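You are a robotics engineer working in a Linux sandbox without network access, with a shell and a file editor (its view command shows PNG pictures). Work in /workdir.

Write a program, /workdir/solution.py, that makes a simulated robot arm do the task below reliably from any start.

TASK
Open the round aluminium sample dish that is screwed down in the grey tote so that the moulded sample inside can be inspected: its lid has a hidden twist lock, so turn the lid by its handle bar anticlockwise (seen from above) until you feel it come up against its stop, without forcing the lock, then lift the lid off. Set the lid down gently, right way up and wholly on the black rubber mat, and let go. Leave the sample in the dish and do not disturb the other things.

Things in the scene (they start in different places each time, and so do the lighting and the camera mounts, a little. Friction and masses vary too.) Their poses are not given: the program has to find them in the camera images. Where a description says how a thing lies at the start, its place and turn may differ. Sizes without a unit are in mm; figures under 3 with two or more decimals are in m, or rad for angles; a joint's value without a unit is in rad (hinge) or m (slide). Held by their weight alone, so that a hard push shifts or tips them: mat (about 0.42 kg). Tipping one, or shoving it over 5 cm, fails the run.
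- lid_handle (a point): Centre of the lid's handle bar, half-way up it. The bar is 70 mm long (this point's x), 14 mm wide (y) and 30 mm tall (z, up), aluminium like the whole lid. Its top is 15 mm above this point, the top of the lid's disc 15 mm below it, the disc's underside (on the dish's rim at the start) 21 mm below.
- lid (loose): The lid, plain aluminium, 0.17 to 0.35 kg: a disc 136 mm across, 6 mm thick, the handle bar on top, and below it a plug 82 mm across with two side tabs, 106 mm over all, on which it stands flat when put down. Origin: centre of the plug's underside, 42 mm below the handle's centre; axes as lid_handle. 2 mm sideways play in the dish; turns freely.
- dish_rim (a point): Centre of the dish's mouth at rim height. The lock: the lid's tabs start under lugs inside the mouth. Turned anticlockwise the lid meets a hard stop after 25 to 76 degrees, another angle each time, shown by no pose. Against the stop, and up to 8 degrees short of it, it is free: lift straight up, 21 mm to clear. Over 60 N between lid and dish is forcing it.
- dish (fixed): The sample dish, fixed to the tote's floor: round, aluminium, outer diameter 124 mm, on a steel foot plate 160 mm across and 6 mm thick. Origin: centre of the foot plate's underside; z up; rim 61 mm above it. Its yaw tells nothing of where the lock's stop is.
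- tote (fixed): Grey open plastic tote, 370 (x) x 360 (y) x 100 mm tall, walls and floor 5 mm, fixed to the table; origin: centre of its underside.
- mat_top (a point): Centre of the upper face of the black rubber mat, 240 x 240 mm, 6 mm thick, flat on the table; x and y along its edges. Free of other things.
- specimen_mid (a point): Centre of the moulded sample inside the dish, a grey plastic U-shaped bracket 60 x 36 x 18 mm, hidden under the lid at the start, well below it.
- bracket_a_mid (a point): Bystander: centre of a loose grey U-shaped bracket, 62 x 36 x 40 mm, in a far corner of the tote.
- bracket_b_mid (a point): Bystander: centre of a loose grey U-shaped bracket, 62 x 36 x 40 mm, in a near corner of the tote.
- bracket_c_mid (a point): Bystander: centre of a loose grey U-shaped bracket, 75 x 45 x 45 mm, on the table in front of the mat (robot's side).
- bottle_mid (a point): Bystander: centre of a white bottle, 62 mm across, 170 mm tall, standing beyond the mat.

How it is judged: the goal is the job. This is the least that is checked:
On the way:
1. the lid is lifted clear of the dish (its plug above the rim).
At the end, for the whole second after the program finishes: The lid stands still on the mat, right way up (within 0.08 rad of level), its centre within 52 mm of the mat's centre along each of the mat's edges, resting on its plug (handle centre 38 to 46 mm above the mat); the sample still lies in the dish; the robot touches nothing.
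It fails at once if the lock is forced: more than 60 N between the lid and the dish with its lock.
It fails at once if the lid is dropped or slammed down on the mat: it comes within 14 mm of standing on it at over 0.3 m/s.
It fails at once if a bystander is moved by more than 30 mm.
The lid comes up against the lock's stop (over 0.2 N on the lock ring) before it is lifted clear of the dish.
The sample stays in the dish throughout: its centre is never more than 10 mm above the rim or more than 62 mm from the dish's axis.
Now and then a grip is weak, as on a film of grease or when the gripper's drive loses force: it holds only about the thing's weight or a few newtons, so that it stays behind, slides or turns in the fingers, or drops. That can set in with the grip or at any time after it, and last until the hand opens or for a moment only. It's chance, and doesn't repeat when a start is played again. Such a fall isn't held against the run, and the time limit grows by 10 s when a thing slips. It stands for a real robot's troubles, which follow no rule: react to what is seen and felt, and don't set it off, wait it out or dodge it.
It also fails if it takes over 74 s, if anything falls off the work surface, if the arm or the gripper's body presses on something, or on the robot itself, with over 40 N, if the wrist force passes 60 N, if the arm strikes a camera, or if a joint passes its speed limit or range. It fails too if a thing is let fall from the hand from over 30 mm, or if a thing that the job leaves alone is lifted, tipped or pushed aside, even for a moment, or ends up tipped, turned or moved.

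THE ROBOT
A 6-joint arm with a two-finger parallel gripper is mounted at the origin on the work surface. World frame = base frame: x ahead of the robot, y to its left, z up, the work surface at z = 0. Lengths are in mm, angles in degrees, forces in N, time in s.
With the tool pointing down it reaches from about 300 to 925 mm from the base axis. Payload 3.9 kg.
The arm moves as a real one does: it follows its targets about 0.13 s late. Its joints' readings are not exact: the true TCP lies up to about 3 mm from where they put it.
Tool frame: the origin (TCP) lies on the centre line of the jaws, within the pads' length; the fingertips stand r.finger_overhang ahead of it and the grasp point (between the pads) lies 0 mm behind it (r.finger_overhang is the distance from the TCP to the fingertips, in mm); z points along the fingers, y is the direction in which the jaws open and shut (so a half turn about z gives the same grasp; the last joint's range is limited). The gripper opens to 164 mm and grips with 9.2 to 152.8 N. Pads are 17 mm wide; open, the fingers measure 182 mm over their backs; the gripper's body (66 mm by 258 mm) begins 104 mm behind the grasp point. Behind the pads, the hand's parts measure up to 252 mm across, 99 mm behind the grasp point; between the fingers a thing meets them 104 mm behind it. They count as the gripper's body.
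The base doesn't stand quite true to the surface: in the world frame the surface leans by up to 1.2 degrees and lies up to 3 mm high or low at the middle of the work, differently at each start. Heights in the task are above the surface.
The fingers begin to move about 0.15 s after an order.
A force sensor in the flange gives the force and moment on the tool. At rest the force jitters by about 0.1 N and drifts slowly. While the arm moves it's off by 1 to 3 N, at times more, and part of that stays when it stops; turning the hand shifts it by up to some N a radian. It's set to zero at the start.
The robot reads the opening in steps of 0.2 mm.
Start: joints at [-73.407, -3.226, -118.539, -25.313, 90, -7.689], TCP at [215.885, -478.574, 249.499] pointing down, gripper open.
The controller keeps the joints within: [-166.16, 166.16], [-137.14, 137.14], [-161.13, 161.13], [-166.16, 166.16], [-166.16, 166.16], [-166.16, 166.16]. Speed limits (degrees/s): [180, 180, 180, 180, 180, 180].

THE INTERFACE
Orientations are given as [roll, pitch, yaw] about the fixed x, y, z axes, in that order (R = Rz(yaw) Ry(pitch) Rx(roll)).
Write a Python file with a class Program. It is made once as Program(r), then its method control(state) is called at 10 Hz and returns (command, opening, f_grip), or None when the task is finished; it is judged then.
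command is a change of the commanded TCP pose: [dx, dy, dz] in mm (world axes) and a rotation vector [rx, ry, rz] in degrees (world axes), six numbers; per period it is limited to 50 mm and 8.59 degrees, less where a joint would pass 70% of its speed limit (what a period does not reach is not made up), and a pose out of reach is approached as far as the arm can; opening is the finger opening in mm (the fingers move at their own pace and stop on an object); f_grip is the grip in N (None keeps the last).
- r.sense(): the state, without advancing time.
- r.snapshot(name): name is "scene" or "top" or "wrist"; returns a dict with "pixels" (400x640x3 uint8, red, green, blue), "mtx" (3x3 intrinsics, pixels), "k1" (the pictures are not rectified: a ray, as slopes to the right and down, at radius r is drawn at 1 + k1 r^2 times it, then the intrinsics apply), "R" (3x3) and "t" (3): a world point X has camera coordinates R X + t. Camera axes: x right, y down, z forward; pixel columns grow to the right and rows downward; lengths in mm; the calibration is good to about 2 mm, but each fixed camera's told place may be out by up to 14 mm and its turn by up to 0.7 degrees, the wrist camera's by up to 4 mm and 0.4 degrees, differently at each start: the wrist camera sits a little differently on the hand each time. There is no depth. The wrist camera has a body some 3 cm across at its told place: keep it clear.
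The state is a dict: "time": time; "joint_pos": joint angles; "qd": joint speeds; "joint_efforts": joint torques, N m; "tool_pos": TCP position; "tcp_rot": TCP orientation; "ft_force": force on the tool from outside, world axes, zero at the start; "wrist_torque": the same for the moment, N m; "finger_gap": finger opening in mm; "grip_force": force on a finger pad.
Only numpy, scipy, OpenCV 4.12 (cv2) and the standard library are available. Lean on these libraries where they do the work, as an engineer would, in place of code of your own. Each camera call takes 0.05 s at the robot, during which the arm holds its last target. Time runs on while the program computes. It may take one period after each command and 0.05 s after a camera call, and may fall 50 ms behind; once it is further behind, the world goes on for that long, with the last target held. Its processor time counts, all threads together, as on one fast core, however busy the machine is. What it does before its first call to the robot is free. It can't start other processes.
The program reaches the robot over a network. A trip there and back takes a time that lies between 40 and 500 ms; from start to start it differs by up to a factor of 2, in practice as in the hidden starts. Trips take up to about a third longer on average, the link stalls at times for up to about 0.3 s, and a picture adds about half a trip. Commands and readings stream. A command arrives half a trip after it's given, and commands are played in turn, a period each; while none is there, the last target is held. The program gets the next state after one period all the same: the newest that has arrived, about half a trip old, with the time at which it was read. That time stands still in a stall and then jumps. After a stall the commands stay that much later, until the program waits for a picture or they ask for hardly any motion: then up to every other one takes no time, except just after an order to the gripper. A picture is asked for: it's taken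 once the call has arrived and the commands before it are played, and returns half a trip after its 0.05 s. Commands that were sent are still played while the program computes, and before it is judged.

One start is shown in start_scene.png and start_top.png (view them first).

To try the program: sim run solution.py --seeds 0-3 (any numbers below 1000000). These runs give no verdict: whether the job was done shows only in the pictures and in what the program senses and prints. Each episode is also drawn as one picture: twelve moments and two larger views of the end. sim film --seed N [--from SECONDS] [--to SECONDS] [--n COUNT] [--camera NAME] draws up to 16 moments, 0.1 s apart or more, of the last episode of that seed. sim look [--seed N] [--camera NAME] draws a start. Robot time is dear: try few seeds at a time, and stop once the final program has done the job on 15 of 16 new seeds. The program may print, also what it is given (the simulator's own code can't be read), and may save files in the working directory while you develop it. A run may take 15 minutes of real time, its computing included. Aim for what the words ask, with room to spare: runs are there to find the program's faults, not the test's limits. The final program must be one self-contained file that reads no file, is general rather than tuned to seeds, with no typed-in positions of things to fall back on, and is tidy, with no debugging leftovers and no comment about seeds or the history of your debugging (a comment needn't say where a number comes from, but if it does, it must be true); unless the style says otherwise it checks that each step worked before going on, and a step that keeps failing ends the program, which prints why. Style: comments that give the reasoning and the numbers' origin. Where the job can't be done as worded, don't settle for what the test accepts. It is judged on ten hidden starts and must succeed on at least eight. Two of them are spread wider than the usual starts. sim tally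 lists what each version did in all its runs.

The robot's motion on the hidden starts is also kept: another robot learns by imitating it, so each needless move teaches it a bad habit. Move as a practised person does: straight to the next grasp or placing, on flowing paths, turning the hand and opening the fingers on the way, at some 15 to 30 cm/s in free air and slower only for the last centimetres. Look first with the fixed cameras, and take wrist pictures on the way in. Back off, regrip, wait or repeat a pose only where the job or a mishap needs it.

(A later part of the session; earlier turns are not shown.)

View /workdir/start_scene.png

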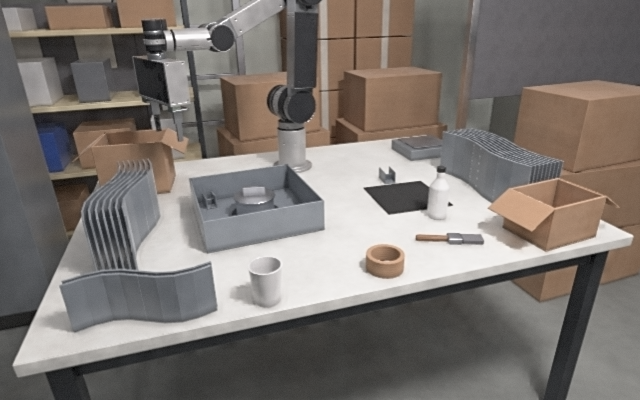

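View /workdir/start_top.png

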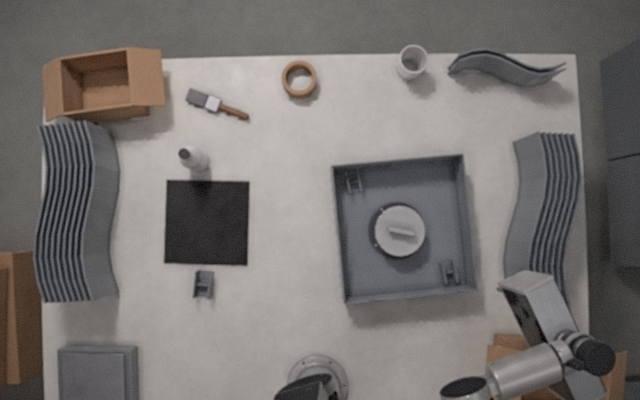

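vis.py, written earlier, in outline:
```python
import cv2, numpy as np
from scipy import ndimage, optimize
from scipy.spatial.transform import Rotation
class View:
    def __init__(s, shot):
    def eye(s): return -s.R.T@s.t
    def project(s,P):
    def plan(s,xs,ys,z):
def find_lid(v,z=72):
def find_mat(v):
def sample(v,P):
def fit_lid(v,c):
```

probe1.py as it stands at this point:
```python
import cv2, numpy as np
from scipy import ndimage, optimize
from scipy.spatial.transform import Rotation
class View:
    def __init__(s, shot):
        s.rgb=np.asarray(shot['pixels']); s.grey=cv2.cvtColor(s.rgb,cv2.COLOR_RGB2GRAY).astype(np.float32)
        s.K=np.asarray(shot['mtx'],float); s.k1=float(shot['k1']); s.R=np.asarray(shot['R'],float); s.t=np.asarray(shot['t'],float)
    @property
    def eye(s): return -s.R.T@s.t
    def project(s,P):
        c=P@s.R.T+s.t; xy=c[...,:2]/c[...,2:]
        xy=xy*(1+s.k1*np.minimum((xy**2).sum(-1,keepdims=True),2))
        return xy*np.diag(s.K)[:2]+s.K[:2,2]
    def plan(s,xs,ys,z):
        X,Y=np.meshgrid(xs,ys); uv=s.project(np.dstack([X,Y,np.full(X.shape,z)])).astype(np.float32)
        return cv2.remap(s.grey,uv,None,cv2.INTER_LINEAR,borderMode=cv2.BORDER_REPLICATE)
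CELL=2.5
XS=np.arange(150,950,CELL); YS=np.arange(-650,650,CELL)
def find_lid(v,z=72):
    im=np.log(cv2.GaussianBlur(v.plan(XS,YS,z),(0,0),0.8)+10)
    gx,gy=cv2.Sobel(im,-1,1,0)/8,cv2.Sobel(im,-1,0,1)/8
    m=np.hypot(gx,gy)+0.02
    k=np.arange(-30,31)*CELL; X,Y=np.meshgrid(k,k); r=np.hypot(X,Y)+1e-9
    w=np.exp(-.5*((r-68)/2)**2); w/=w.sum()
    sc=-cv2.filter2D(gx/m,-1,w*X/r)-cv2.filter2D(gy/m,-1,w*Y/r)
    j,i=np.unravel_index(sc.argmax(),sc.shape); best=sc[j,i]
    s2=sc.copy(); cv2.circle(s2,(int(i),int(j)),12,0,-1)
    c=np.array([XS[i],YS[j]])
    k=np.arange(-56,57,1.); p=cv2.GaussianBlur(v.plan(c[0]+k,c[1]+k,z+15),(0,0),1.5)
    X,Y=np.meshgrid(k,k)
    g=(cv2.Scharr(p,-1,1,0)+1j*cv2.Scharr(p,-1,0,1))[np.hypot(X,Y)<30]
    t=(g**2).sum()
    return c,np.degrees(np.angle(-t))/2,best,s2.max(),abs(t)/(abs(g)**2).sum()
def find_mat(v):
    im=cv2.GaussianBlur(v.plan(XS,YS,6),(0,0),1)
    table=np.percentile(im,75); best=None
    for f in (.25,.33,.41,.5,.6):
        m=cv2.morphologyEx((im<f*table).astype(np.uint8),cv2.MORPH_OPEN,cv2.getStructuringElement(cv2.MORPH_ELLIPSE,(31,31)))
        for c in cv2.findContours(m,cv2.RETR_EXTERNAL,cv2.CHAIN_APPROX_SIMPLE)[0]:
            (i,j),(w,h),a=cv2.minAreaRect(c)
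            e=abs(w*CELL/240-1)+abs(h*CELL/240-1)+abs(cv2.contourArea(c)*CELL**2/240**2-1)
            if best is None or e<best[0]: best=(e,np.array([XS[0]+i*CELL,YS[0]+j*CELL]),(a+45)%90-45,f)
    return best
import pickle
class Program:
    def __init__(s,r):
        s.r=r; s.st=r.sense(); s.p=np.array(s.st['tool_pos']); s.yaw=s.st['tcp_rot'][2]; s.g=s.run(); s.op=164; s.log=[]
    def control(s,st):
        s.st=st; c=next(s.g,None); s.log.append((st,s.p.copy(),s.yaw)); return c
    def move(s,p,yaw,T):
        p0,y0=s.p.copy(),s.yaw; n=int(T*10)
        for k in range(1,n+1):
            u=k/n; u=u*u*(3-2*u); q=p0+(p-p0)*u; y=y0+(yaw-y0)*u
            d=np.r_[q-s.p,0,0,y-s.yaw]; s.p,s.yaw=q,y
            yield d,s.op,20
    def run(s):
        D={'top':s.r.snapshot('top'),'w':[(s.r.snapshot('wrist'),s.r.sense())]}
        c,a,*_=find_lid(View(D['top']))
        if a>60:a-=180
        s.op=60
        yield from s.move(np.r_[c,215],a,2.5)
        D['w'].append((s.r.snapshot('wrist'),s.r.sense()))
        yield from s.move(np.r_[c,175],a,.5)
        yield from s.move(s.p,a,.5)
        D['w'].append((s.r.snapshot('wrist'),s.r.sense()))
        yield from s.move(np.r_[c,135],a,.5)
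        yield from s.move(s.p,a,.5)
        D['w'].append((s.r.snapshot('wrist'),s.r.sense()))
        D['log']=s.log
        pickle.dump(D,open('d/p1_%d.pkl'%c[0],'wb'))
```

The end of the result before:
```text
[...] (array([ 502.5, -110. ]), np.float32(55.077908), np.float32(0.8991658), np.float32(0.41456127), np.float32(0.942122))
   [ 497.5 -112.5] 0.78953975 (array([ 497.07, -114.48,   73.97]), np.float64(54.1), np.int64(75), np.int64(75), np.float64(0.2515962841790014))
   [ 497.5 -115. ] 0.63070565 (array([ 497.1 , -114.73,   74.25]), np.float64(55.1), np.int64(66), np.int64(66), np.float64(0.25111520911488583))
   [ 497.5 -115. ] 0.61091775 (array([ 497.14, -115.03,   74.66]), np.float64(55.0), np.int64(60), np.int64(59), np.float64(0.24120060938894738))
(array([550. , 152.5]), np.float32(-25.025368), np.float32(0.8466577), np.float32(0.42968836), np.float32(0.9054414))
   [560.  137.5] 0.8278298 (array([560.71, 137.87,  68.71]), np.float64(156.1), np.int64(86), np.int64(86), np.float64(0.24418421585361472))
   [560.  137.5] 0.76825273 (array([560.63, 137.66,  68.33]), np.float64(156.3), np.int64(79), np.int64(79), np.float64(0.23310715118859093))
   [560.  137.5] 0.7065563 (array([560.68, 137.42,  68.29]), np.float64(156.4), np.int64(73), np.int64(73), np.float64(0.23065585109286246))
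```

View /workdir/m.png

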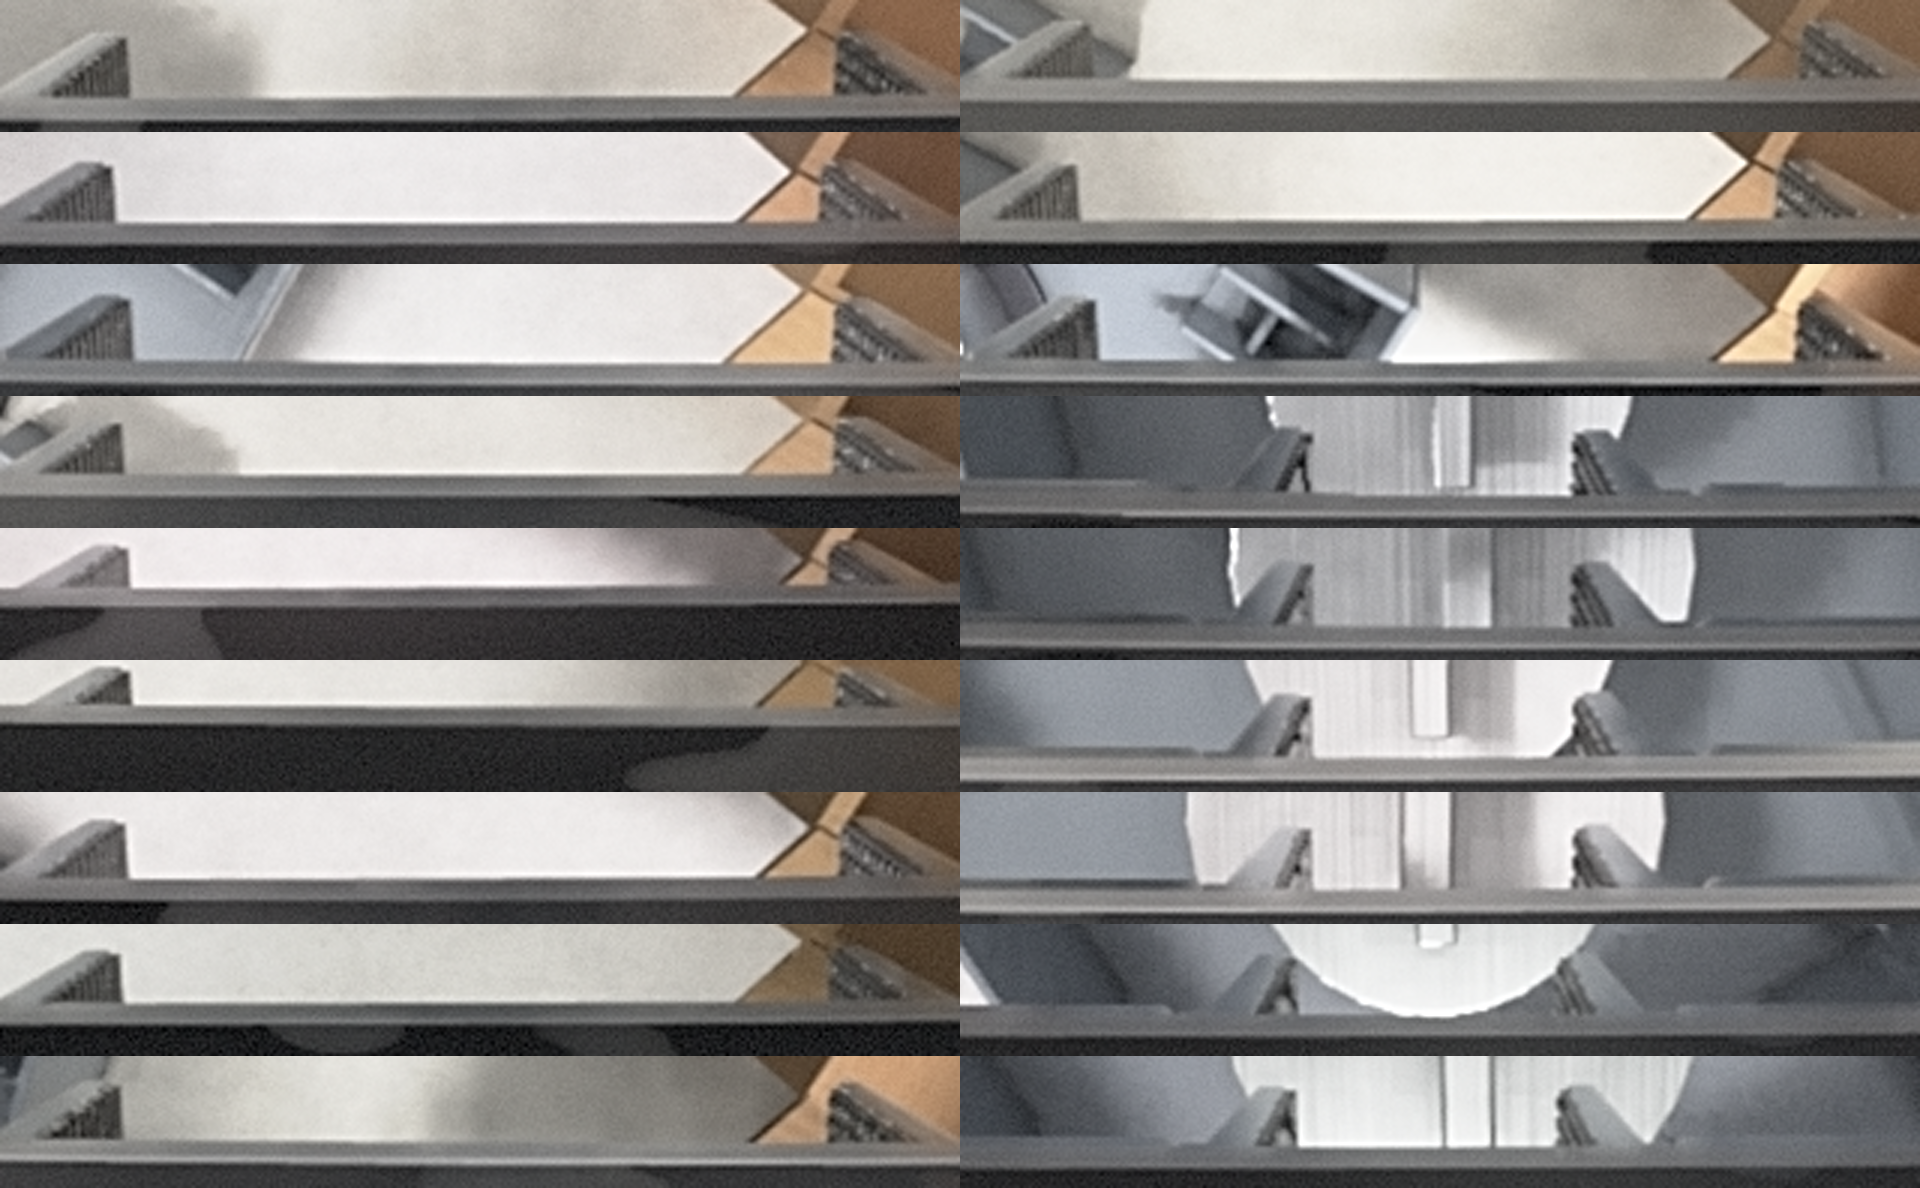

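```bash
cd /workdir; cat >> vis.py <<'E'
def fingers(v,Rct,tct,gap):
    # tool-frame view
    k=np.arange(-7,7.01,.25); DX,DY=np.meshgrid(k,k,indexing='ij'); S=np.stack([DX,DY,0*DX],-1)[:,:,None]
    Rw=v.R.T@Rct; pw=v.R.T@(tct-v.t)
    g=lambda P:np.log(sample(v,(S+np.array(P))@Rw.T+pw)[0]+10)
    h=gap/2; sc=0; parts=[]
    for s in(-1,1):
        xs=np.arange(1,8.); ys=np.arange(1,6.)
        parts.append(np.tanh(2*(g([[x,s*(h-.7),11] for x in xs])-g([[x,s*(h+.7),11] for x in xs]))).mean(-1))
        parts.append(np.tanh(2*(g([[9.2,s*(h+y),11] for y in ys])-g([[7.8,s*(h+y),11] for y in ys]))).mean(-1))
    sc=np.mean(parts,0); i,j=np.unravel_index(sc.argmax(),sc.shape)
    return -Rw@np.array([k[i],k[j],0]),(k[i],k[j]),sc[i,j],np.array(parts)[:,i,j]
def mount(w,st):
    Rt=Rotation.from_euler('xyz',st['tcp_rot'],degrees=True).as_matrix()
    return w['R']@Rt, w['R']@st['tool_pos']+w['t']
E
cat > t3.py <<'E'
from vis import *; import pickle,glob
np.set_printoptions(precision=2,suppress=True,linewidth=200)
for f in sorted(glob.glob('d/p1*')):
    D=pickle.load(open(f,'rb')); M=mount(*D['w'][0])
    for w,st in D['w']: print(fingers(View(w),*M,st['finger_gap'])[1:])
E
python3 t3.py
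python3 - <<'E'
s=open('/workdir/probe1.py').read()
s=open('/workdir/vis.py').read()+s[s.index('import pickle'):s.index('    def run(s)')]+'''
    def step(s,d,dy=0):
        s.p=s.p+d; s.yaw+=dy
        yield np.r_[d,0,0,dy],s.op,20
    def run(s):
        top=View(s.r.snapshot('top')); M=mount(s.r.snapshot('wrist'),s.r.sense())
        c0,a,*_=find_lid(top); mat=find_mat(top)[1]
        if a>60:a-=180
        s.op=44
        yield from s.move(np.r_[c0,215],a,2.2)
        yield from s.move(np.r_[c0,165],a,.6)
        v=View(s.r.snapshot('wrist')); c,t,*_=fit_lid(v,np.r_[find_lid(v)[0],72]); f=fingers(v,*M,s.st['finger_gap']); print(c,t,f)
        c=c+f[0]; a+=(t-a+90)%180-90; s.op=30
        yield from s.move(c+[0,0,19],a,1)
        yield from s.move(s.p,a,.3)
        F0=s.st['ft_force'].copy(); M0=s.st['wrist_torque'].copy(); s.op=0
        yield from s.move(s.p,a,.8)
        Z=np.zeros(3)
        def adm():
            F=s.st['ft_force']-F0
            return np.clip(.02*(F-np.clip(F,-3,3)),-.4,.4)
        while s.yaw<a+88 and s.st['wrist_torque'][2]-M0[2]>-.3:
            yield from s.step(adm(),1.5)
        y=s.st['tcp_rot'][2]
        for k in range(5): yield from s.step(adm())
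        yield from s.move(s.p,y-4,.6)
        for k in range(3): yield from s.step(adm())
        for k in range(14):
            yield from s.step(np.array([0,0,1+k*.3]))
            if s.st['ft_force'][2]-F0[2]<-15: break
        else:
            yield from s.move(np.r_[s.p[:2],200],s.yaw,.8)
            m=mat+c[:2]-c0
            yield from s.move(np.r_[m,200],0,2.4)
            yield from s.move(np.r_[m,68],0,1.2)
            yield from s.move(s.p,0,.3)
            F1=s.st['ft_force'].copy()
            while s.st['ft_force'][2]-F1[2]<4 and s.p[2]>35: yield from s.step(np.array([0,0,-1.2]))
            yield from s.move(s.p,0,.6)
            s.op=44
            yield from s.move(s.p,0,.6)
        pickle.dump(s.log,open('d/p2_%d.pkl'%c0[0],'wb'))
'''
open('/workdir/probe2.py','w').write(s)
E
sim run probe2.py --seeds 1; python3 -c "
import pickle,glob,numpy as np
np.set_printoptions(precision=2,suppress=True,linewidth=200)
for st,p,y in pickle.load(open(glob.glob('d/p2*')[0],'rb'))[34:]: print('%.2f'%st['time'],st['tool_pos'].round(1),p.round(1),'%.1f %.1f'%(st['tcp_rot'][2],y),st['ft_force'].round(1),st['wrist_torque'],'%.1f %.1f'%(st['finger_gap'],st['grip_force']))"
```

```text
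((np.float64(-4.0), np.float64(1.75)), np.float32(0.46712512), array([ 0.78,  0.71, -0.04,  0.42], dtype=float32))
((np.float64(-4.5), np.float64(3.0)), np.float32(0.5791441), array([0.16, 0.6 , 0.83, 0.73], dtype=float32))
((np.float64(-4.25), np.float64(2.75)), np.float32(0.54452336), array([0.35, 0.56, 0.66, 0.61], dtype=float32))
((np.float64(-4.5), np.float64(2.75)), np.float32(0.51785254), array([0.35, 0.53, 0.72, 0.48], dtype=float32))
((np.float64(-4.5), np.float64(0.75)), np.float32(0.38954473), array([ 0.8 ,  0.43, -0.02,  0.35], dtype=float32))
((np.float64(-4.5), np.float64(2.5)), np.float32(0.4863858), array([0.39, 0.6 , 0.55, 0.41], dtype=float32))
((np.float64(-4.5), np.float64(2.5)), np.float32(0.4485192), array([0.25, 0.56, 0.55, 0.43], dtype=float32))
((np.float64(-4.5), np.float64(2.5)), np.float32(0.46399492), array([0.35, 0.53, 0.52, 0.46], dtype=float32))
((np.float64(-3.25), np.float64(-2.75)), np.float32(0.4830979), array([0.91, 0.72, 0.06, 0.24], dtype=float32))
((np.float64(-3.75), np.float64(-1.0)), np.float32(0.40015396), array([0.24, 0.54, 0.35, 0.47], dtype=float32))
((np.float64(-3.75), np.float64(-1.0)), np.float32(0.5813382), array([0.52, 0.7 , 0.67, 0.44], dtype=float32))
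((np.float64(-3.75), np.float64(-1.0)), np.float32(0.5301261), array([0.42, 0.62, 0.67, 0.41], dtype=float32))
seed 1: ran (22.0 s, 0.15 s of it while the program computed)
  peaks (forces smoothed over 0.04 s; joint_speed as a share of its limit): {'wrist_N': 42.35, 'joint_speed': 0.37}
  printed:
    [560.66987097 137.63161232  68.15048507] 156.3 (array([ 2.76253516e+00, -2.94633660e+00, -3.11588564e-04]), (np.float64(-3.75), np.float64(-1.5)), np.float32(0.61916685), array([0.79541796, 0.6023491 , 0.62418115, 0.45471907], dtype=float32))
seed 1 drawn, picture: /workdir/pics/film_5_1.png
1 run
3.94 [555.3 145.6 135.4] [560.5 138.5 104. ] -24.5 -24.0 [ 1.8  3.4 -0.3] [ 0.02 -0.02  0.07] 29.9 0.0
4.04 [557.2 143.  124. ] [562.  136.5  95.2] -24.3 -23.8 [2.1 4.3 0.2] [ 0.04 -0.02  0.07] 29.9 0.0
4.14 [559.1 140.4 112.9] [563.1 135.2  89.3] -24.1 -23.7 [2.4 4.2 0.4] [ 0.02 -0.03  0.07] 29.9 0.0
4.24 [560.6 138.1 102.8] [563.4 134.7  87.2] -24.0 -23.7 [ 2.4  3.7 -0.2] [ 0.03 -0.02  0.07] 29.9 0.0
4.34 [562.  136.2  94.9] [563.4 134.7  87.2] -23.8 -23.7 [ 2.1  3.6 -0.5] [ 0.02 -0.03  0.06] 29.9 0.0
4.44 [562.9 135.   89.9] [563.4 134.7  87.2] -23.8 -23.7 [ 2.3  3.1 -0.3] [ 0.02 -0.03  0.08] 29.9 0.0
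4.54 [563.4 134.5  88.2] [563.4 134.7  87.2] -23.7 -23.7 [ 2.1  3.4 -0.3] [ 0.02 -0.    0.07] 29.9 0.0
4.64 [563.6 134.4  87.9] [563.4 134.7  87.2] -23.7 -23.7 [2.1 3.5 0.4] [ 0.03 -0.02  0.07] 29.9 0.0
4.74 [563.7 134.3  87.8] [563.4 134.7  87.2] -23.7 -23.7 [2.3 3.4 0.2] [ 0.03 -0.03  0.05] 29.9 0.0
4.84 [563.6 134.4  87.8] [563.4 134.7  87.2] -23.7 -23.7 [2.1 3.5 0.2] [ 0.04 -0.02  0.08] 29.9 0.0
4.94 [563.6 134.3  87.8] [563.4 134.7  87.2] -23.7 -23.7 [2.5 3.8 0.4] [ 0.03 -0.    0.08] 21.9 0.0
5.04 [563.6 134.3  87.7] [563.4 134.7  87.2] -23.7 -23.7 [2.1 3.8 0.9] [-0.02  0.02  0.06] 13.9 20.0
5.14 [563.6 134.3  87.7] [563.4 134.7  87.2] -23.7 -23.7 [2.2 3.5 0.6] [-0.02  0.02  0.07] 13.9 20.0
5.24 [563.6 134.3  87.7] [563.4 134.7  87.2] -23.7 -23.7 [1.1 3.6 1.9] [-0.06  0.21  0.07] 13.9 20.0
5.34 [563.6 134.3  87.7] [563.4 134.7  87.2] -23.7 -23.7 [1.4 3.6 2.2] [-0.07  0.23  0.06] 13.9 20.0
5.44 [563.6 134.3  87.7] [563.4 134.7  87.2] -23.7 -22.2 [1.5 3.5 2.8] [-0.07  0.23  0.07] 13.9 20.0
5.54 [563.6 134.3  87.7] [563.4 134.7  87.2] -23.7 -20.7 [1.6 3.7 3. ] [-0.06  0.24  0.06] 13.9 20.0
5.64 [563.6 134.3  87.7] [563.4 134.7  87.2] -23.1 -19.2 [2.1 3.8 1.9] [-0.05  0.02  0.03] 13.9 20.0
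5.74 [563.7 134.3  87.8] [563.4 134.7  87.2] -21.8 -17.7 [1.9 4.1 2.5] [-0.02  0.    0.  ] 13.9 20.0
5.84 [563.7 134.3  87.8] [563.4 134.7  87.2] -20.4 -16.2 [2.5 3.8 2.5] [-0.    0.    0.03] 13.9 20.0
5.94 [563.7 134.3  87.7] [563.4 134.7  87.2] -18.9 -14.7 [1.8 4.4 2.6] [ 0.03 -0.    0.02] 13.9 20.0
6.04 [563.7 134.3  87.7] [563.4 134.7  87.2] -17.4 -13.2 [2.4 4.1 2.7] [ 0.03 -0.    0.03] 13.9 20.0
6.14 [563.6 134.3  87.7] [563.4 134.7  87.2] -15.9 -11.7 [2.  4.7 2.4] [ 0.07 -0.01  0.03] 13.9 20.0
6.24 [563.6 134.4  87.7] [563.4 134.7  87.2] -14.4 -10.2 [2.  4.8 2.9] [ 0.09 -0.02  0.03] 13.9 20.0
6.34 [563.6 134.3  87.7] [563.4 134.7  87.2] -12.9 -8.7 [1.6 5.  2.4] [ 0.1  -0.02  0.02] 13.9 20.0
6.44 [563.6 134.3  87.7] [563.4 134.7  87.2] -11.4 -7.2 [2.5 5.3 2.7] [ 0.13 -0.03  0.03] 13.9 20.0
6.54 [563.6 134.3  87.7] [563.4 134.7  87.2] -9.9 -5.7 [2.4 5.4 2.7] [ 0.16 -0.03  0.04] 13.9 20.0
6.64 [563.6 134.3  87.7] [563.4 134.7  87.2] -8.4 -4.2 [2.4 5.3 3.1] [ 0.18 -0.03  0.04] 13.9 20.0
6.74 [563.6 134.3  87.7] [563.4 134.7  87.2] -6.9 -2.7 [2.3 5.  3.1] [ 0.21 -0.04  0.05] 13.9 20.0
6.84 [563.6 134.3  87.7] [563.4 134.7  87.2] -5.4 -1.2 [2.2 6.  2.3] [ 0.23 -0.08  0.05] 13.9 20.0
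6.94 [563.6 134.3  87.7] [563.4 134.7  87.2] -3.9 0.3 [3.  6.1 2.8] [ 0.25 -0.11  0.06] 13.9 20.0
7.04 [563.7 134.3  87.8] [563.4 134.7  87.2] -2.4 1.8 [3.  5.8 2.4] [ 0.27 -0.14  0.05] 13.9 20.0
7.14 [563.7 134.2  87.7] [563.4 134.7  87.2] -0.9 3.3 [2.5 5.9 2.8] [ 0.3  -0.16  0.05] 13.9 20.0
7.24 [563.6 134.3  87.7] [563.4 134.7  87.2] 0.6 4.8 [2.7 5.9 2.4] [ 0.32 -0.2   0.03] 13.9 20.0
7.34 [563.6 134.3  87.7] [563.4 134.7  87.2] 2.1 6.3 [2.6 6.5 3.1] [ 0.34 -0.2   0.05] 13.9 20.0
7.44 [563.7 134.3  87.7] [563.4 134.7  87.2] 3.6 7.8 [2.2 6.5 3.2] [ 0.36 -0.22  0.04] 13.9 20.0
7.54 [563.7 134.3  87.7] [563.4 134.7  87.2] 5.1 9.3 [2.5 6.6 3.4] [ 0.4  -0.23  0.05] 13.9 20.0
7.64 [563.7 134.3  87.7] [563.4 134.7  87.2] 6.6 10.8 [3.1 6.5 3.7] [ 0.42 -0.25  0.05] 13.9 20.1
7.74 [563.7 134.3  87.7] [563.4 134.7  87.2] 8.1 12.3 [3.2 6.6 4.6] [ 0.42 -0.25  0.04] 13.9 20.1
7.84 [563.6 134.3  87.7] [563.4 134.7  87.2] 9.6 13.8 [2.7 7.6 4.2] [ 0.46 -0.24  0.07] 13.9 20.1
7.94 [563.7 134.3  87.7] [563.4 134.7  87.2] 11.1 15.3 [3.3 6.9 4.6] [ 0.47 -0.26  0.04] 13.9 20.1
8.04 [563.7 134.3  87.7] [563.4 134.7  87.2] 12.6 16.8 [2.7 7.1 4.7] [ 0.5  -0.26  0.03] 13.9 20.1
8.14 [563.7 134.3  87.7] [563.4 134.8  87.3] 14.1 18.3 [3.1 7.9 5.1] [ 0.53 -0.27  0.06] 13.9 20.1
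8.24 [563.7 134.3  87.7] [563.4 134.8  87.3] 15.6 19.8 [2.4 8.  5. ] [ 0.52 -0.27  0.04] 13.9 20.1
8.34 [563.6 134.3  87.7] [563.4 134.8  87.4] 17.1 21.3 [3.  7.3 5.9] [ 0.55 -0.22  0.04] 13.9 20.1
8.44 [563.7 134.3  87.7] [563.4 134.8  87.4] 18.6 22.8 [2.2 8.2 6.1] [ 0.56 -0.18  0.03] 13.9 20.1
8.54 [563.6 134.3  87.7] [563.4 134.9  87.5] 20.1 24.3 [2.1 8.3 6.8] [ 0.56 -0.17  0.02] 13.9 20.1
8.64 [563.6 134.3  87.7] [563.4 134.9  87.6] 21.6 25.8 [1.8 8.2 7.9] [ 0.56 -0.14  0.02] 13.9 20.1
8.74 [563.6 134.3  87.7] [563.4 134.9  87.7] 23.1 27.3 [2.2 8.2 8.6] [ 0.56 -0.11  0.  ] 13.9 20.1
8.84 [563.6 134.3  87.7] [563.4 135.   87.8] 24.6 28.8 [ 1.8  8.1 10.3] [ 0.56 -0.07 -0.  ] 13.9 20.2
8.94 [563.6 134.3  87.7] [563.4 135.   87.9] 26.1 30.3 [1.4 8.3 9.8] [ 0.53 -0.06  0.  ] 13.9 20.1
9.04 [563.5 134.2  87.7] [563.4 135.1  88.1] 27.6 31.8 [2.  8.4 9. ] [ 0.55 -0.1   0.  ] 13.9 20.1
9.14 [563.3 134.3  87.7] [563.4 135.1  88.2] 29.1 33.3 [2.  8.7 9.2] [ 0.55 -0.13  0.01] 13.9 20.1
9.24 [563.2 134.2  87.7] [563.4 135.2  88.3] 30.6 34.8 [1.9 9.2 8.3] [ 0.57 -0.13  0.02] 13.9 20.2
9.34 [563.1 134.2  87.7] [563.4 135.2  88.4] 32.1 36.3 [1.5 9.  7.8] [ 0.59 -0.15  0.02] 13.9 20.2
9.44 [563.  134.2  87.7] [563.4 135.3  88.4] 33.6 37.8 [1.6 9.  7.4] [ 0.6  -0.16  0.02] 13.9 20.2
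9.54 [563.  134.2  87.7] [563.4 135.3  88.5] 35.1 39.3 [1.8 9.7 6.9] [ 0.62 -0.17  0.03] 13.9 20.2
9.64 [562.8 134.2  87.7] [563.4 135.4  88.6] 36.6 40.8 [1.8 9.2 6.7] [ 0.62 -0.18  0.02] 13.9 20.1
9.74 [562.8 134.3  87.7] [563.4 135.4  88.6] 38.0 42.3 [1.7 9.6 7.2] [ 0.64 -0.19  0.04] 13.9 20.1
9.84 [562.7 134.2  87.7] [563.4 135.5  88.7] 39.5 43.8 [1.4 9.6 6.5] [ 0.65 -0.2   0.04] 13.9 20.1
9.94 [562.7 134.3  87.7] [563.4 135.6  88.7] 41.0 45.3 [0.6 9.8 5.7] [ 0.69 -0.02 -0.02] 13.9 20.2
10.04 [562.4 134.7  87.7] [563.4 135.6  88.9] 42.5 45.3 [-3.1 10.7  9.5] [ 0.91  1.07 -0.23] 13.9 20.3
10.14 [562.4 134.8  87.7] [563.4 135.7  88.9] 44.0 45.3 [ 0.3 11.4  6.4] [ 0.93  0.05 -0.37] 14.1 20.6
10.24 [562.3 134.9  87.7] [563.4 135.8  89. ] 44.9 45.3 [ 1.2 11.   4.6] [ 0.69 -0.25 -0.45] 14.3 21.1
10.34 [562.2 134.9  87.7] [563.4 135.9  89. ] 45.1 45.3 [ 2.3 10.2  0.3] [ 0.45 -0.5  -0.41] 14.3 21.1
10.44 [562.2 134.9  87.8] [563.4 136.   89. ] 45.2 45.3 [ 1.8  9.7 -2. ] [ 0.32 -0.4  -0.42] 14.3 21.1
10.54 [562.2 135.   88. ] [563.4 136.   89. ] 45.2 44.8 [ 0.1  9.3 -3.3] [ 0.18 -0.03 -0.43] 14.3 21.2
10.64 [562.3 135.1  88.2] [563.4 136.   89. ] 45.3 43.5 [-1.3  8.9 -3.7] [ 0.07  0.39 -0.43] 14.3 21.2
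10.74 [562.4 135.3  88.3] [563.4 136.   89. ] 45.1 41.9 [-2.2  9.2 -3.7] [ 0.09  0.72 -0.4 ] 14.3 21.0
10.84 [562.7 135.5  88.7] [563.4 136.   89. ] 44.4 40.3 [-2.8 10.1 -2.9] [ 0.27  0.84 -0.25] 14.1 20.5
10.94 [563.  135.6  89.1] [563.4 136.   89. ] 43.2 39.0 [-2.2 10.9 -2.2] [0.54 0.63 0.  ] 13.9 19.9
11.04 [563.6 135.7  89.5] [563.4 136.   89. ] 41.6 38.5 [-0.1  9.  -2.2] [ 0.09 -0.01  0.15] 13.9 19.7
11.14 [563.7 135.7  89.7] [563.4 136.   89. ] 40.2 38.5 [ 0.1  8.9 -2.7] [0.07 0.02 0.13] 13.9 19.8
11.24 [563.7 135.7  89.7] [563.4 136.1  89. ] 39.1 38.5 [-0.2  8.9 -2.6] [0.07 0.01 0.12] 13.9 19.8
11.34 [563.7 135.7  89.7] [563.4 136.1  89. ] 38.7 38.5 [-0.2  8.7 -2.6] [0.07 0.02 0.12] 13.9 19.7
11.44 [563.7 135.7  89.7] [563.4 136.1  90. ] 38.6 38.5 [ 0.3  8.4 -2.3] [0.09 0.01 0.13] 13.9 19.8
11.54 [563.7 135.7  89.7] [563.4 136.1  91.3] 38.5 38.5 [ 0.1  8.8 -2.3] [0.08 0.   0.14] 13.9 19.8
11.64 [563.8 135.7  90. ] [563.4 136.1  92.9] 38.5 38.5 [ 0.7  8.6 -2.3] [ 0.07 -0.04  0.13] 13.9 19.8
11.74 [563.5 135.6  90.7] [563.4 136.1  94.8] 38.5 38.5 [ 0.5  8.7 -2.7] [0.06 0.03 0.14] 13.9 19.7
11.84 [563.5 135.6  92.1] [563.4 136.1  97. ] 38.5 38.5 [-0.   8.  -2.2] [0.07 0.01 0.13] 13.9 19.7
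11.94 [563.5 135.6  93.8] [563.4 136.1  99.5] 38.5 38.5 [ 0.3  8.5 -2.5] [0.07 0.01 0.13] 13.9 19.7
12.04 [563.6 135.7  95.8] [563.4 136.1 102.3] 38.5 38.5 [ 0.8  8.6 -2.5] [0.07 0.01 0.12] 13.9 19.8
12.14 [563.5 135.7  98. ] [563.4 136.1 105.4] 38.5 38.5 [ 0.2  9.  -2.8] [0.06 0.01 0.13] 13.9 19.7
12.24 [563.5 135.7 100.6] [563.4 136.1 108.8] 38.5 38.5 [ 0.1  9.2 -2.2] [0.08 0.01 0.13] 13.9 19.7
12.34 [563.5 135.7 103.5] [563.4 136.1 112.5] 38.5 38.5 [ 0.5  8.6 -2.7] [0.08 0.01 0.15] 13.9 19.7
12.44 [563.5 135.7 106.6] [563.4 136.1 116.5] 38.5 38.5 [ 0.2  8.6 -2. ] [0.08 0.   0.14] 13.9 19.7
12.54 [563.5 135.7 110.1] [563.4 136.1 120.8] 38.5 38.5 [ 0.   9.  -2.4] [0.08 0.01 0.14] 13.9 19.7
12.64 [563.5 135.7 113.8] [563.4 136.1 125.4] 38.5 38.5 [ 0.   9.3 -2.3] [0.09 0.01 0.15] 13.9 19.8
12.74 [563.5 135.7 117.9] [563.4 136.1 130.3] 38.5 38.5 [-0.1  8.6 -2. ] [ 0.08 -0.    0.15] 13.9 19.7
12.84 [563.5 135.7 122.2] [563.4 136.1 133.2] 38.5 38.5 [ 0.7  9.2 -2.6] [0.08 0.02 0.14] 13.9 19.8
12.94 [563.5 135.7 126.9] [563.4 136.1 141.1] 38.5 38.5 [ 0.5  9.2 -2.2] [0.08 0.02 0.15] 13.9 19.7
13.04 [563.6 135.8 131.1] [563.4 136.1 152.3] 38.5 38.5 [ 0.3  9.  -2.1] [ 0.08 -0.01  0.14] 13.9 19.7
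13.14 [563.3 135.7 136. ] [563.4 136.1 165.1] 38.5 38.5 [ 0.1  9.3 -3. ] [0.09 0.02 0.13] 13.9 19.7
13.24 [563.3 135.7 144.5] [563.4 136.1 177.9] 38.5 38.5 [ 1.   9.2 -3.2] [0.07 0.01 0.13] 13.9 19.7
13.34 [563.5 135.7 155.7] [563.4 136.1 189.1] 38.5 38.5 [ 0.8  8.8 -2.9] [0.07 0.01 0.13] 13.9 19.7
13.44 [563.7 135.8 168.2] [563.4 136.1 197. ] 38.5 38.5 [-0.3  8.8 -2.9] [0.08 0.01 0.14] 13.9 19.7
13.54 [563.7 135.8 180.4] [563.4 136.1 200. ] 38.5 38.5 [ 0.1  9.1 -2. ] [0.07 0.03 0.14] 13.9 19.7
13.64 [563.8 135.8 190.7] [563.7 134.1 200. ] 38.5 38.3 [ 0.4  8.9 -2. ] [0.07 0.03 0.13] 13.9 19.7
13.74 [563.8 135.8 197.4] [564.6 128.3 200. ] 38.5 37.8 [ 0.6  8.9 -1.3] [0.08 0.02 0.14] 13.9 19.8
13.84 [563.7 135.4 199.8] [566.  119.1 200. ] 38.5 36.9 [ 0.3  9.8 -2.7] [0.15 0.03 0.14] 13.9 19.7
13.94 [563.9 132.2 200.2] [567.9 106.8 200. ] 38.2 35.7 [-0.1 10.2 -2.8] [0.19 0.05 0.14] 13.9 19.7
14.04 [565.5 125.7 200.7] [570.3  91.8 200. ] 37.5 34.2 [ 0.4  9.8 -1.6] [0.19 0.02 0.14] 13.9 19.7
14.14 [567.4 115.8 201.2] [573.   74.4 200. ] 36.5 32.5 [ 0.3 10.2 -1.7] [0.17 0.   0.14] 13.9 19.7
14.24 [569.2 102.9 200.9] [576.   54.9 200. ] 35.3 30.6 [ 0.3  9.8 -1.4] [0.16 0.01 0.15] 13.9 19.7
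14.34 [571.4  87.3 200.7] [579.3  33.7 200. ] 33.8 28.5 [-0.1  9.5 -1.8] [0.15 0.01 0.13] 13.9 19.7
14.44 [573.8  69.5 200.7] [582.8  11.1 200. ] 32.0 26.3 [ 0.2  9.8 -2.8] [ 0.14 -0.01  0.14] 13.9 19.7
14.54 [576.4  49.8 200.4] [586.4 -12.5 200. ] 30.1 24.0 [ 0.7  9.9 -2.2] [0.14 0.01 0.13] 13.9 19.7
14.64 [579.7  28.5 200.5] [590.2 -36.8 200. ] 28.0 21.7 [ 0.8  9.2 -1.3] [0.12 0.   0.14] 13.9 19.7
14.74 [583.2   5.8 200.5] [594.  -61.5 200. ] 25.8 19.3 [ 0.9  8.4 -1.9] [0.11 0.02 0.13] 13.9 19.7
14.84 [586.9 -17.8 200.5] [597.9 -86.1 200. ] 23.6 16.9 [ 1.2  8.9 -1.7] [0.09 0.   0.14] 13.9 19.7
14.94 [590.7 -42.  200.5] [ 601.6 -110.4  200. ] 21.2 14.5 [ 0.8  7.6 -2.7] [ 0.07 -0.01  0.13] 13.9 19.7
15.04 [594.5 -66.6 200.5] [ 605.3 -134.   200. ] 18.8 12.2 [ 1.3  7.8 -2.2] [0.06 0.01 0.14] 13.9 19.7
15.14 [598.3 -91.  200.6] [ 608.8 -156.6  200. ] 16.4 10.0 [ 1.6  7.1 -2. ] [ 0.05 -0.02  0.13] 13.9 19.7
15.24 [ 601.9 -115.1  200.5] [ 612.1 -177.8  200. ] 14.1 7.9 [ 2.   7.5 -2.6] [ 0.03 -0.01  0.13] 13.9 19.7
15.34 [ 605.6 -138.4  200.6] [ 615.1 -197.3  200. ] 11.8 6.0 [ 2.   6.6 -2.8] [ 0.02 -0.02  0.12] 13.9 19.7
15.44 [ 609.  -160.6  200.6] [ 617.8 -214.8  200. ] 9.6 4.3 [ 2.2  6.4 -1.4] [ 0.03 -0.02  0.11] 13.9 19.7
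15.54 [ 612.3 -181.5  200.6] [ 620.1 -229.8  200. ] 7.6 2.9 [ 1.7  6.5 -2.3] [ 0.   -0.02  0.13] 13.9 19.7
15.64 [ 615.5 -200.6  200.6] [ 622.  -242.1  200. ] 5.7 1.7 [ 1.5  6.  -2.7] [-0.01 -0.02  0.12] 13.9 19.7
15.74 [ 618.2 -217.5  200.5] [ 623.5 -251.3  200. ] 4.1 0.8 [ 1.9  6.9 -2.8] [-0.03 -0.02  0.11] 13.9 19.7
15.84 [ 620.5 -231.9  200.5] [ 624.4 -257.1  200. ] 2.7 0.2 [ 2.   5.2 -2.5] [-0.04 -0.03  0.11] 13.9 19.8
15.94 [ 622.3 -243.5  200.4] [ 624.7 -259.1  200. ] 1.6 0.0 [ 3.   5.1 -2. ] [-0.05 -0.03  0.11] 13.9 19.7
16.04 [ 623.6 -252.   200.4] [ 624.7 -259.1  197.4] 0.7 0.0 [ 1.9  5.3 -2.7] [-0.07 -0.04  0.11] 13.9 19.8
16.14 [ 624.4 -256.9  200.4] [ 624.7 -259.1  190.2] 0.3 0.0 [ 2.   5.2 -2.4] [-0.04 -0.02  0.1 ] 13.9 19.8
16.24 [ 624.5 -258.7  199.4] [ 624.7 -259.1  179.4] 0.1 0.0 [ 1.2  6.6 -2.3] [0.06 0.08 0.12] 13.9 19.7
16.34 [ 625.6 -259.6  196.6] [ 624.7 -259.1  165.8] 0.0 0.0 [ 2.3  5.5 -0.2] [ 0.01 -0.05  0.1 ] 13.9 19.8
16.44 [ 625.5 -259.6  188.4] [ 624.7 -259.1  150.3] 0.0 0.0 [ 1.9  6.4 -0.9] [0.04 0.   0.1 ] 13.9 19.8
16.54 [ 625.2 -259.5  176.7] [ 624.7 -259.1  134. ] 0.0 0.0 [ 1.6  5.8 -1.2] [ 0.04 -0.01  0.11] 13.9 19.8
16.64 [ 625.2 -259.5  162.8] [ 624.7 -259.1  117.7] 0.0 0.0 [ 2.7  5.7 -1.2] [ 0.05 -0.02  0.1 ] 13.9 19.7
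16.74 [ 625.2 -259.5  147.4] [ 624.7 -259.1  102.2] 0.0 0.0 [ 2.4  6.6 -1.4] [ 0.05 -0.02  0.1 ] 13.9 19.7
16.84 [ 625.2 -259.4  131.2] [ 624.7 -259.1   88.6] 0.0 0.0 [ 2.8  6.2 -2.3] [ 0.04 -0.01  0.12] 13.9 19.8
16.94 [ 625.1 -259.5  115.2] [ 624.7 -259.1   77.8] 0.0 0.0 [ 2.5  5.8 -1.3] [ 0.04 -0.03  0.1 ] 13.9 19.7
17.04 [ 625.  -259.3  100.3] [ 624.7 -259.1   70.6] 0.0 0.0 [ 2.1  5.8 -2.3] [ 0.04 -0.02  0.11] 13.9 19.7
17.14 [ 624.9 -259.3   87.3] [ 624.7 -259.1   68. ] 0.0 0.0 [ 2.   6.1 -2.6] [ 0.04 -0.02  0.1 ] 13.9 19.7
17.24 [ 624.8 -259.3   77.4] [ 624.7 -259.1   68. ] 0.0 0.0 [ 2.4  5.6 -3.2] [ 0.04 -0.03  0.1 ] 13.9 19.8
17.34 [ 624.7 -259.3   71.3] [ 624.7 -259.1   68. ] 0.0 0.0 [ 2.3  5.5 -4. ] [ 0.05 -0.02  0.11] 13.9 19.8
17.44 [ 624.8 -259.4   69.2] [ 624.7 -259.1   68. ] 0.0 0.0 [ 2.2  5.8 -2.2] [ 0.04 -0.01  0.1 ] 13.9 19.7
17.54 [ 625.  -259.5   68.9] [ 624.7 -259.1   66.8] 0.0 0.0 [ 2.1  5.9 -1.7] [ 0.05 -0.02  0.11] 13.9 19.8
17.64 [ 625.  -259.5   68.8] [ 624.7 -259.1   65.6] 0.0 0.0 [ 2.3  5.9 -1.9] [ 0.04 -0.    0.11] 13.9 19.7
17.74 [ 625.  -259.5   68.3] [ 624.7 -259.1   64.4] 0.0 0.0 [ 2.2  6.5 -1.7] [ 0.05 -0.02  0.11] 13.9 19.7
17.84 [ 624.9 -259.5   67.2] [ 624.7 -259.1   63.2] 0.0 0.0 [ 2.3  6.5 -1.5] [ 0.05 -0.02  0.11] 13.9 19.7
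17.94 [ 624.8 -259.4   65.9] [ 624.7 -259.1   62. ] 0.0 0.0 [ 2.2  6.  -1.5] [ 0.04 -0.01  0.1 ] 13.9 19.7
18.04 [ 624.8 -259.4   64.7] [ 624.7 -259.1   60.8] 0.0 0.0 [ 2.   6.1 -1.9] [ 0.04 -0.01  0.1 ] 13.9 19.8
18.14 [ 624.8 -259.5   63.4] [ 624.7 -259.1   59.6] 0.0 0.0 [ 2.4  5.4 -1.9] [ 0.04 -0.02  0.11] 13.9 19.8
18.24 [ 624.8 -259.4   62.2] [ 624.7 -259.1   58.4] 0.0 0.0 [ 2.3  5.6 -1.3] [ 0.04 -0.03  0.1 ] 13.9 19.7
18.34 [ 624.8 -259.5   61.1] [ 624.7 -259.1   57.2] 0.0 0.0 [ 2.4  5.8 -1.4] [ 0.05 -0.02  0.09] 13.9 19.7
18.44 [ 624.8 -259.5   59.8] [ 624.7 -259.1   56. ] 0.0 0.0 [ 1.8  5.9 -1.3] [ 0.04 -0.02  0.11] 13.9 19.8
18.54 [ 624.8 -259.5   58.6] [ 624.7 -259.1   54.8] 0.0 0.0 [ 2.   5.9 -1.6] [ 0.04 -0.03  0.1 ] 13.9 19.7
18.64 [ 624.8 -259.5   57.4] [ 624.7 -259.1   53.6] 0.0 0.0 [ 2.5  5.7 -1.5] [ 0.04 -0.02  0.1 ] 13.9 19.7
18.74 [ 624.8 -259.5   56.2] [ 624.7 -259.1   52.4] -0.0 0.0 [ 2.3  5.7 -1.9] [ 0.05 -0.01  0.1 ] 13.9 19.7
18.84 [ 624.8 -259.5   55. ] [ 624.7 -259.1   51.2] -0.0 0.0 [ 2.2  5.8 -1.8] [ 0.04 -0.02  0.1 ] 13.9 19.7
18.94 [ 624.8 -259.4   53.9] [ 624.7 -259.1   50. ] 0.0 0.0 [ 2.3  5.2 -1.7] [ 0.04 -0.03  0.09] 13.9 19.8
19.04 [ 624.8 -259.4   52.6] [ 624.7 -259.1   48.8] 0.0 0.0 [ 2.3  5.2 -2. ] [ 0.05 -0.02  0.09] 13.9 19.7
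19.14 [ 624.8 -259.4   51.4] [ 624.7 -259.1   47.6] 0.0 0.0 [ 2.3  5.3 -1.6] [ 0.05 -0.02  0.11] 13.9 19.8
19.24 [ 624.8 -259.4   50.2] [ 624.7 -259.1   46.4] 0.0 0.0 [ 2.4  5.9 -1.5] [ 0.05 -0.01  0.1 ] 13.9 19.7
19.34 [ 624.8 -259.4   49. ] [ 624.7 -259.1   45.2] 0.0 0.0 [ 2.4  5.9 -2.1] [ 0.04 -0.    0.11] 13.9 19.7
19.44 [ 625.  -259.6   48.3] [ 624.7 -259.1   45.2] 0.0 0.0 [-9.3 12.9 16.1] [1.96 3.13 0.1 ] 13.9 19.7
19.54 [ 625.4 -259.8   48.2] [ 624.7 -259.1   45.2] -0.0 0.0 [-12.3  12.7  24.6] [2.1  3.75 0.04] 13.9 19.9
19.64 [ 625.7 -259.9   48.2] [ 624.7 -259.1   45.2] -0.0 0.0 [-21.2  18.5  35.8] [3.67 6.29 0.01] 13.9 19.9
19.74 [ 625.8 -260.    48.2] [ 624.7 -259.1   45.2] -0.0 0.0 [-19.2  17.2  33.3] [ 3.29  5.61 -0.01] 13.9 19.9
19.84 [ 625.8 -260.    48.2] [ 624.7 -259.1   45.2] -0.0 0.0 [-19.   17.2  33.1] [ 3.24  5.61 -0.01] 13.9 19.9
19.94 [ 625.8 -260.    48.2] [ 624.7 -259.1   45.2] -0.0 0.0 [-19.1  17.4  32.7] [ 3.27  5.66 -0.01] 13.9 19.9
20.04 [ 625.8 -260.    48.2] [ 624.7 -259.1   45.2] -0.0 0.0 [-19.3  17.2  33. ] [ 3.27  5.67 -0.02] 13.9 19.9
20.14 [ 625.8 -260.    48.2] [ 624.7 -259.1   45.2] -0.0 0.0 [-19.3  17.2  32.8] [ 3.25  5.66 -0.01] 13.9 19.9
20.24 [ 625.8 -260.    48.2] [ 624.7 -259.1   45.2] -0.0 0.0 [-19.1  17.2  32.6] [ 3.26  5.65 -0.02] 13.9 19.9
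20.34 [ 625.3 -259.8   46.6] [ 624.7 -259.1   45.2] -0.0 0.0 [ 2.2  6.2 -0.3] [0.06 0.01 0.11] 22.1 0.0
20.44 [ 625.2 -259.7   46.1] [ 624.7 -259.1   45.2] -0.0 0.0 [ 2.6  6.1 -0.1] [ 0.05 -0.01  0.12] 36.0 0.0
20.54 [ 625.1 -259.7   45.9] [ 624.7 -259.1   45.2] -0.0 0.0 [2.4 5.9 0.2] [ 0.04 -0.01  0.11] 43.0 0.0
```

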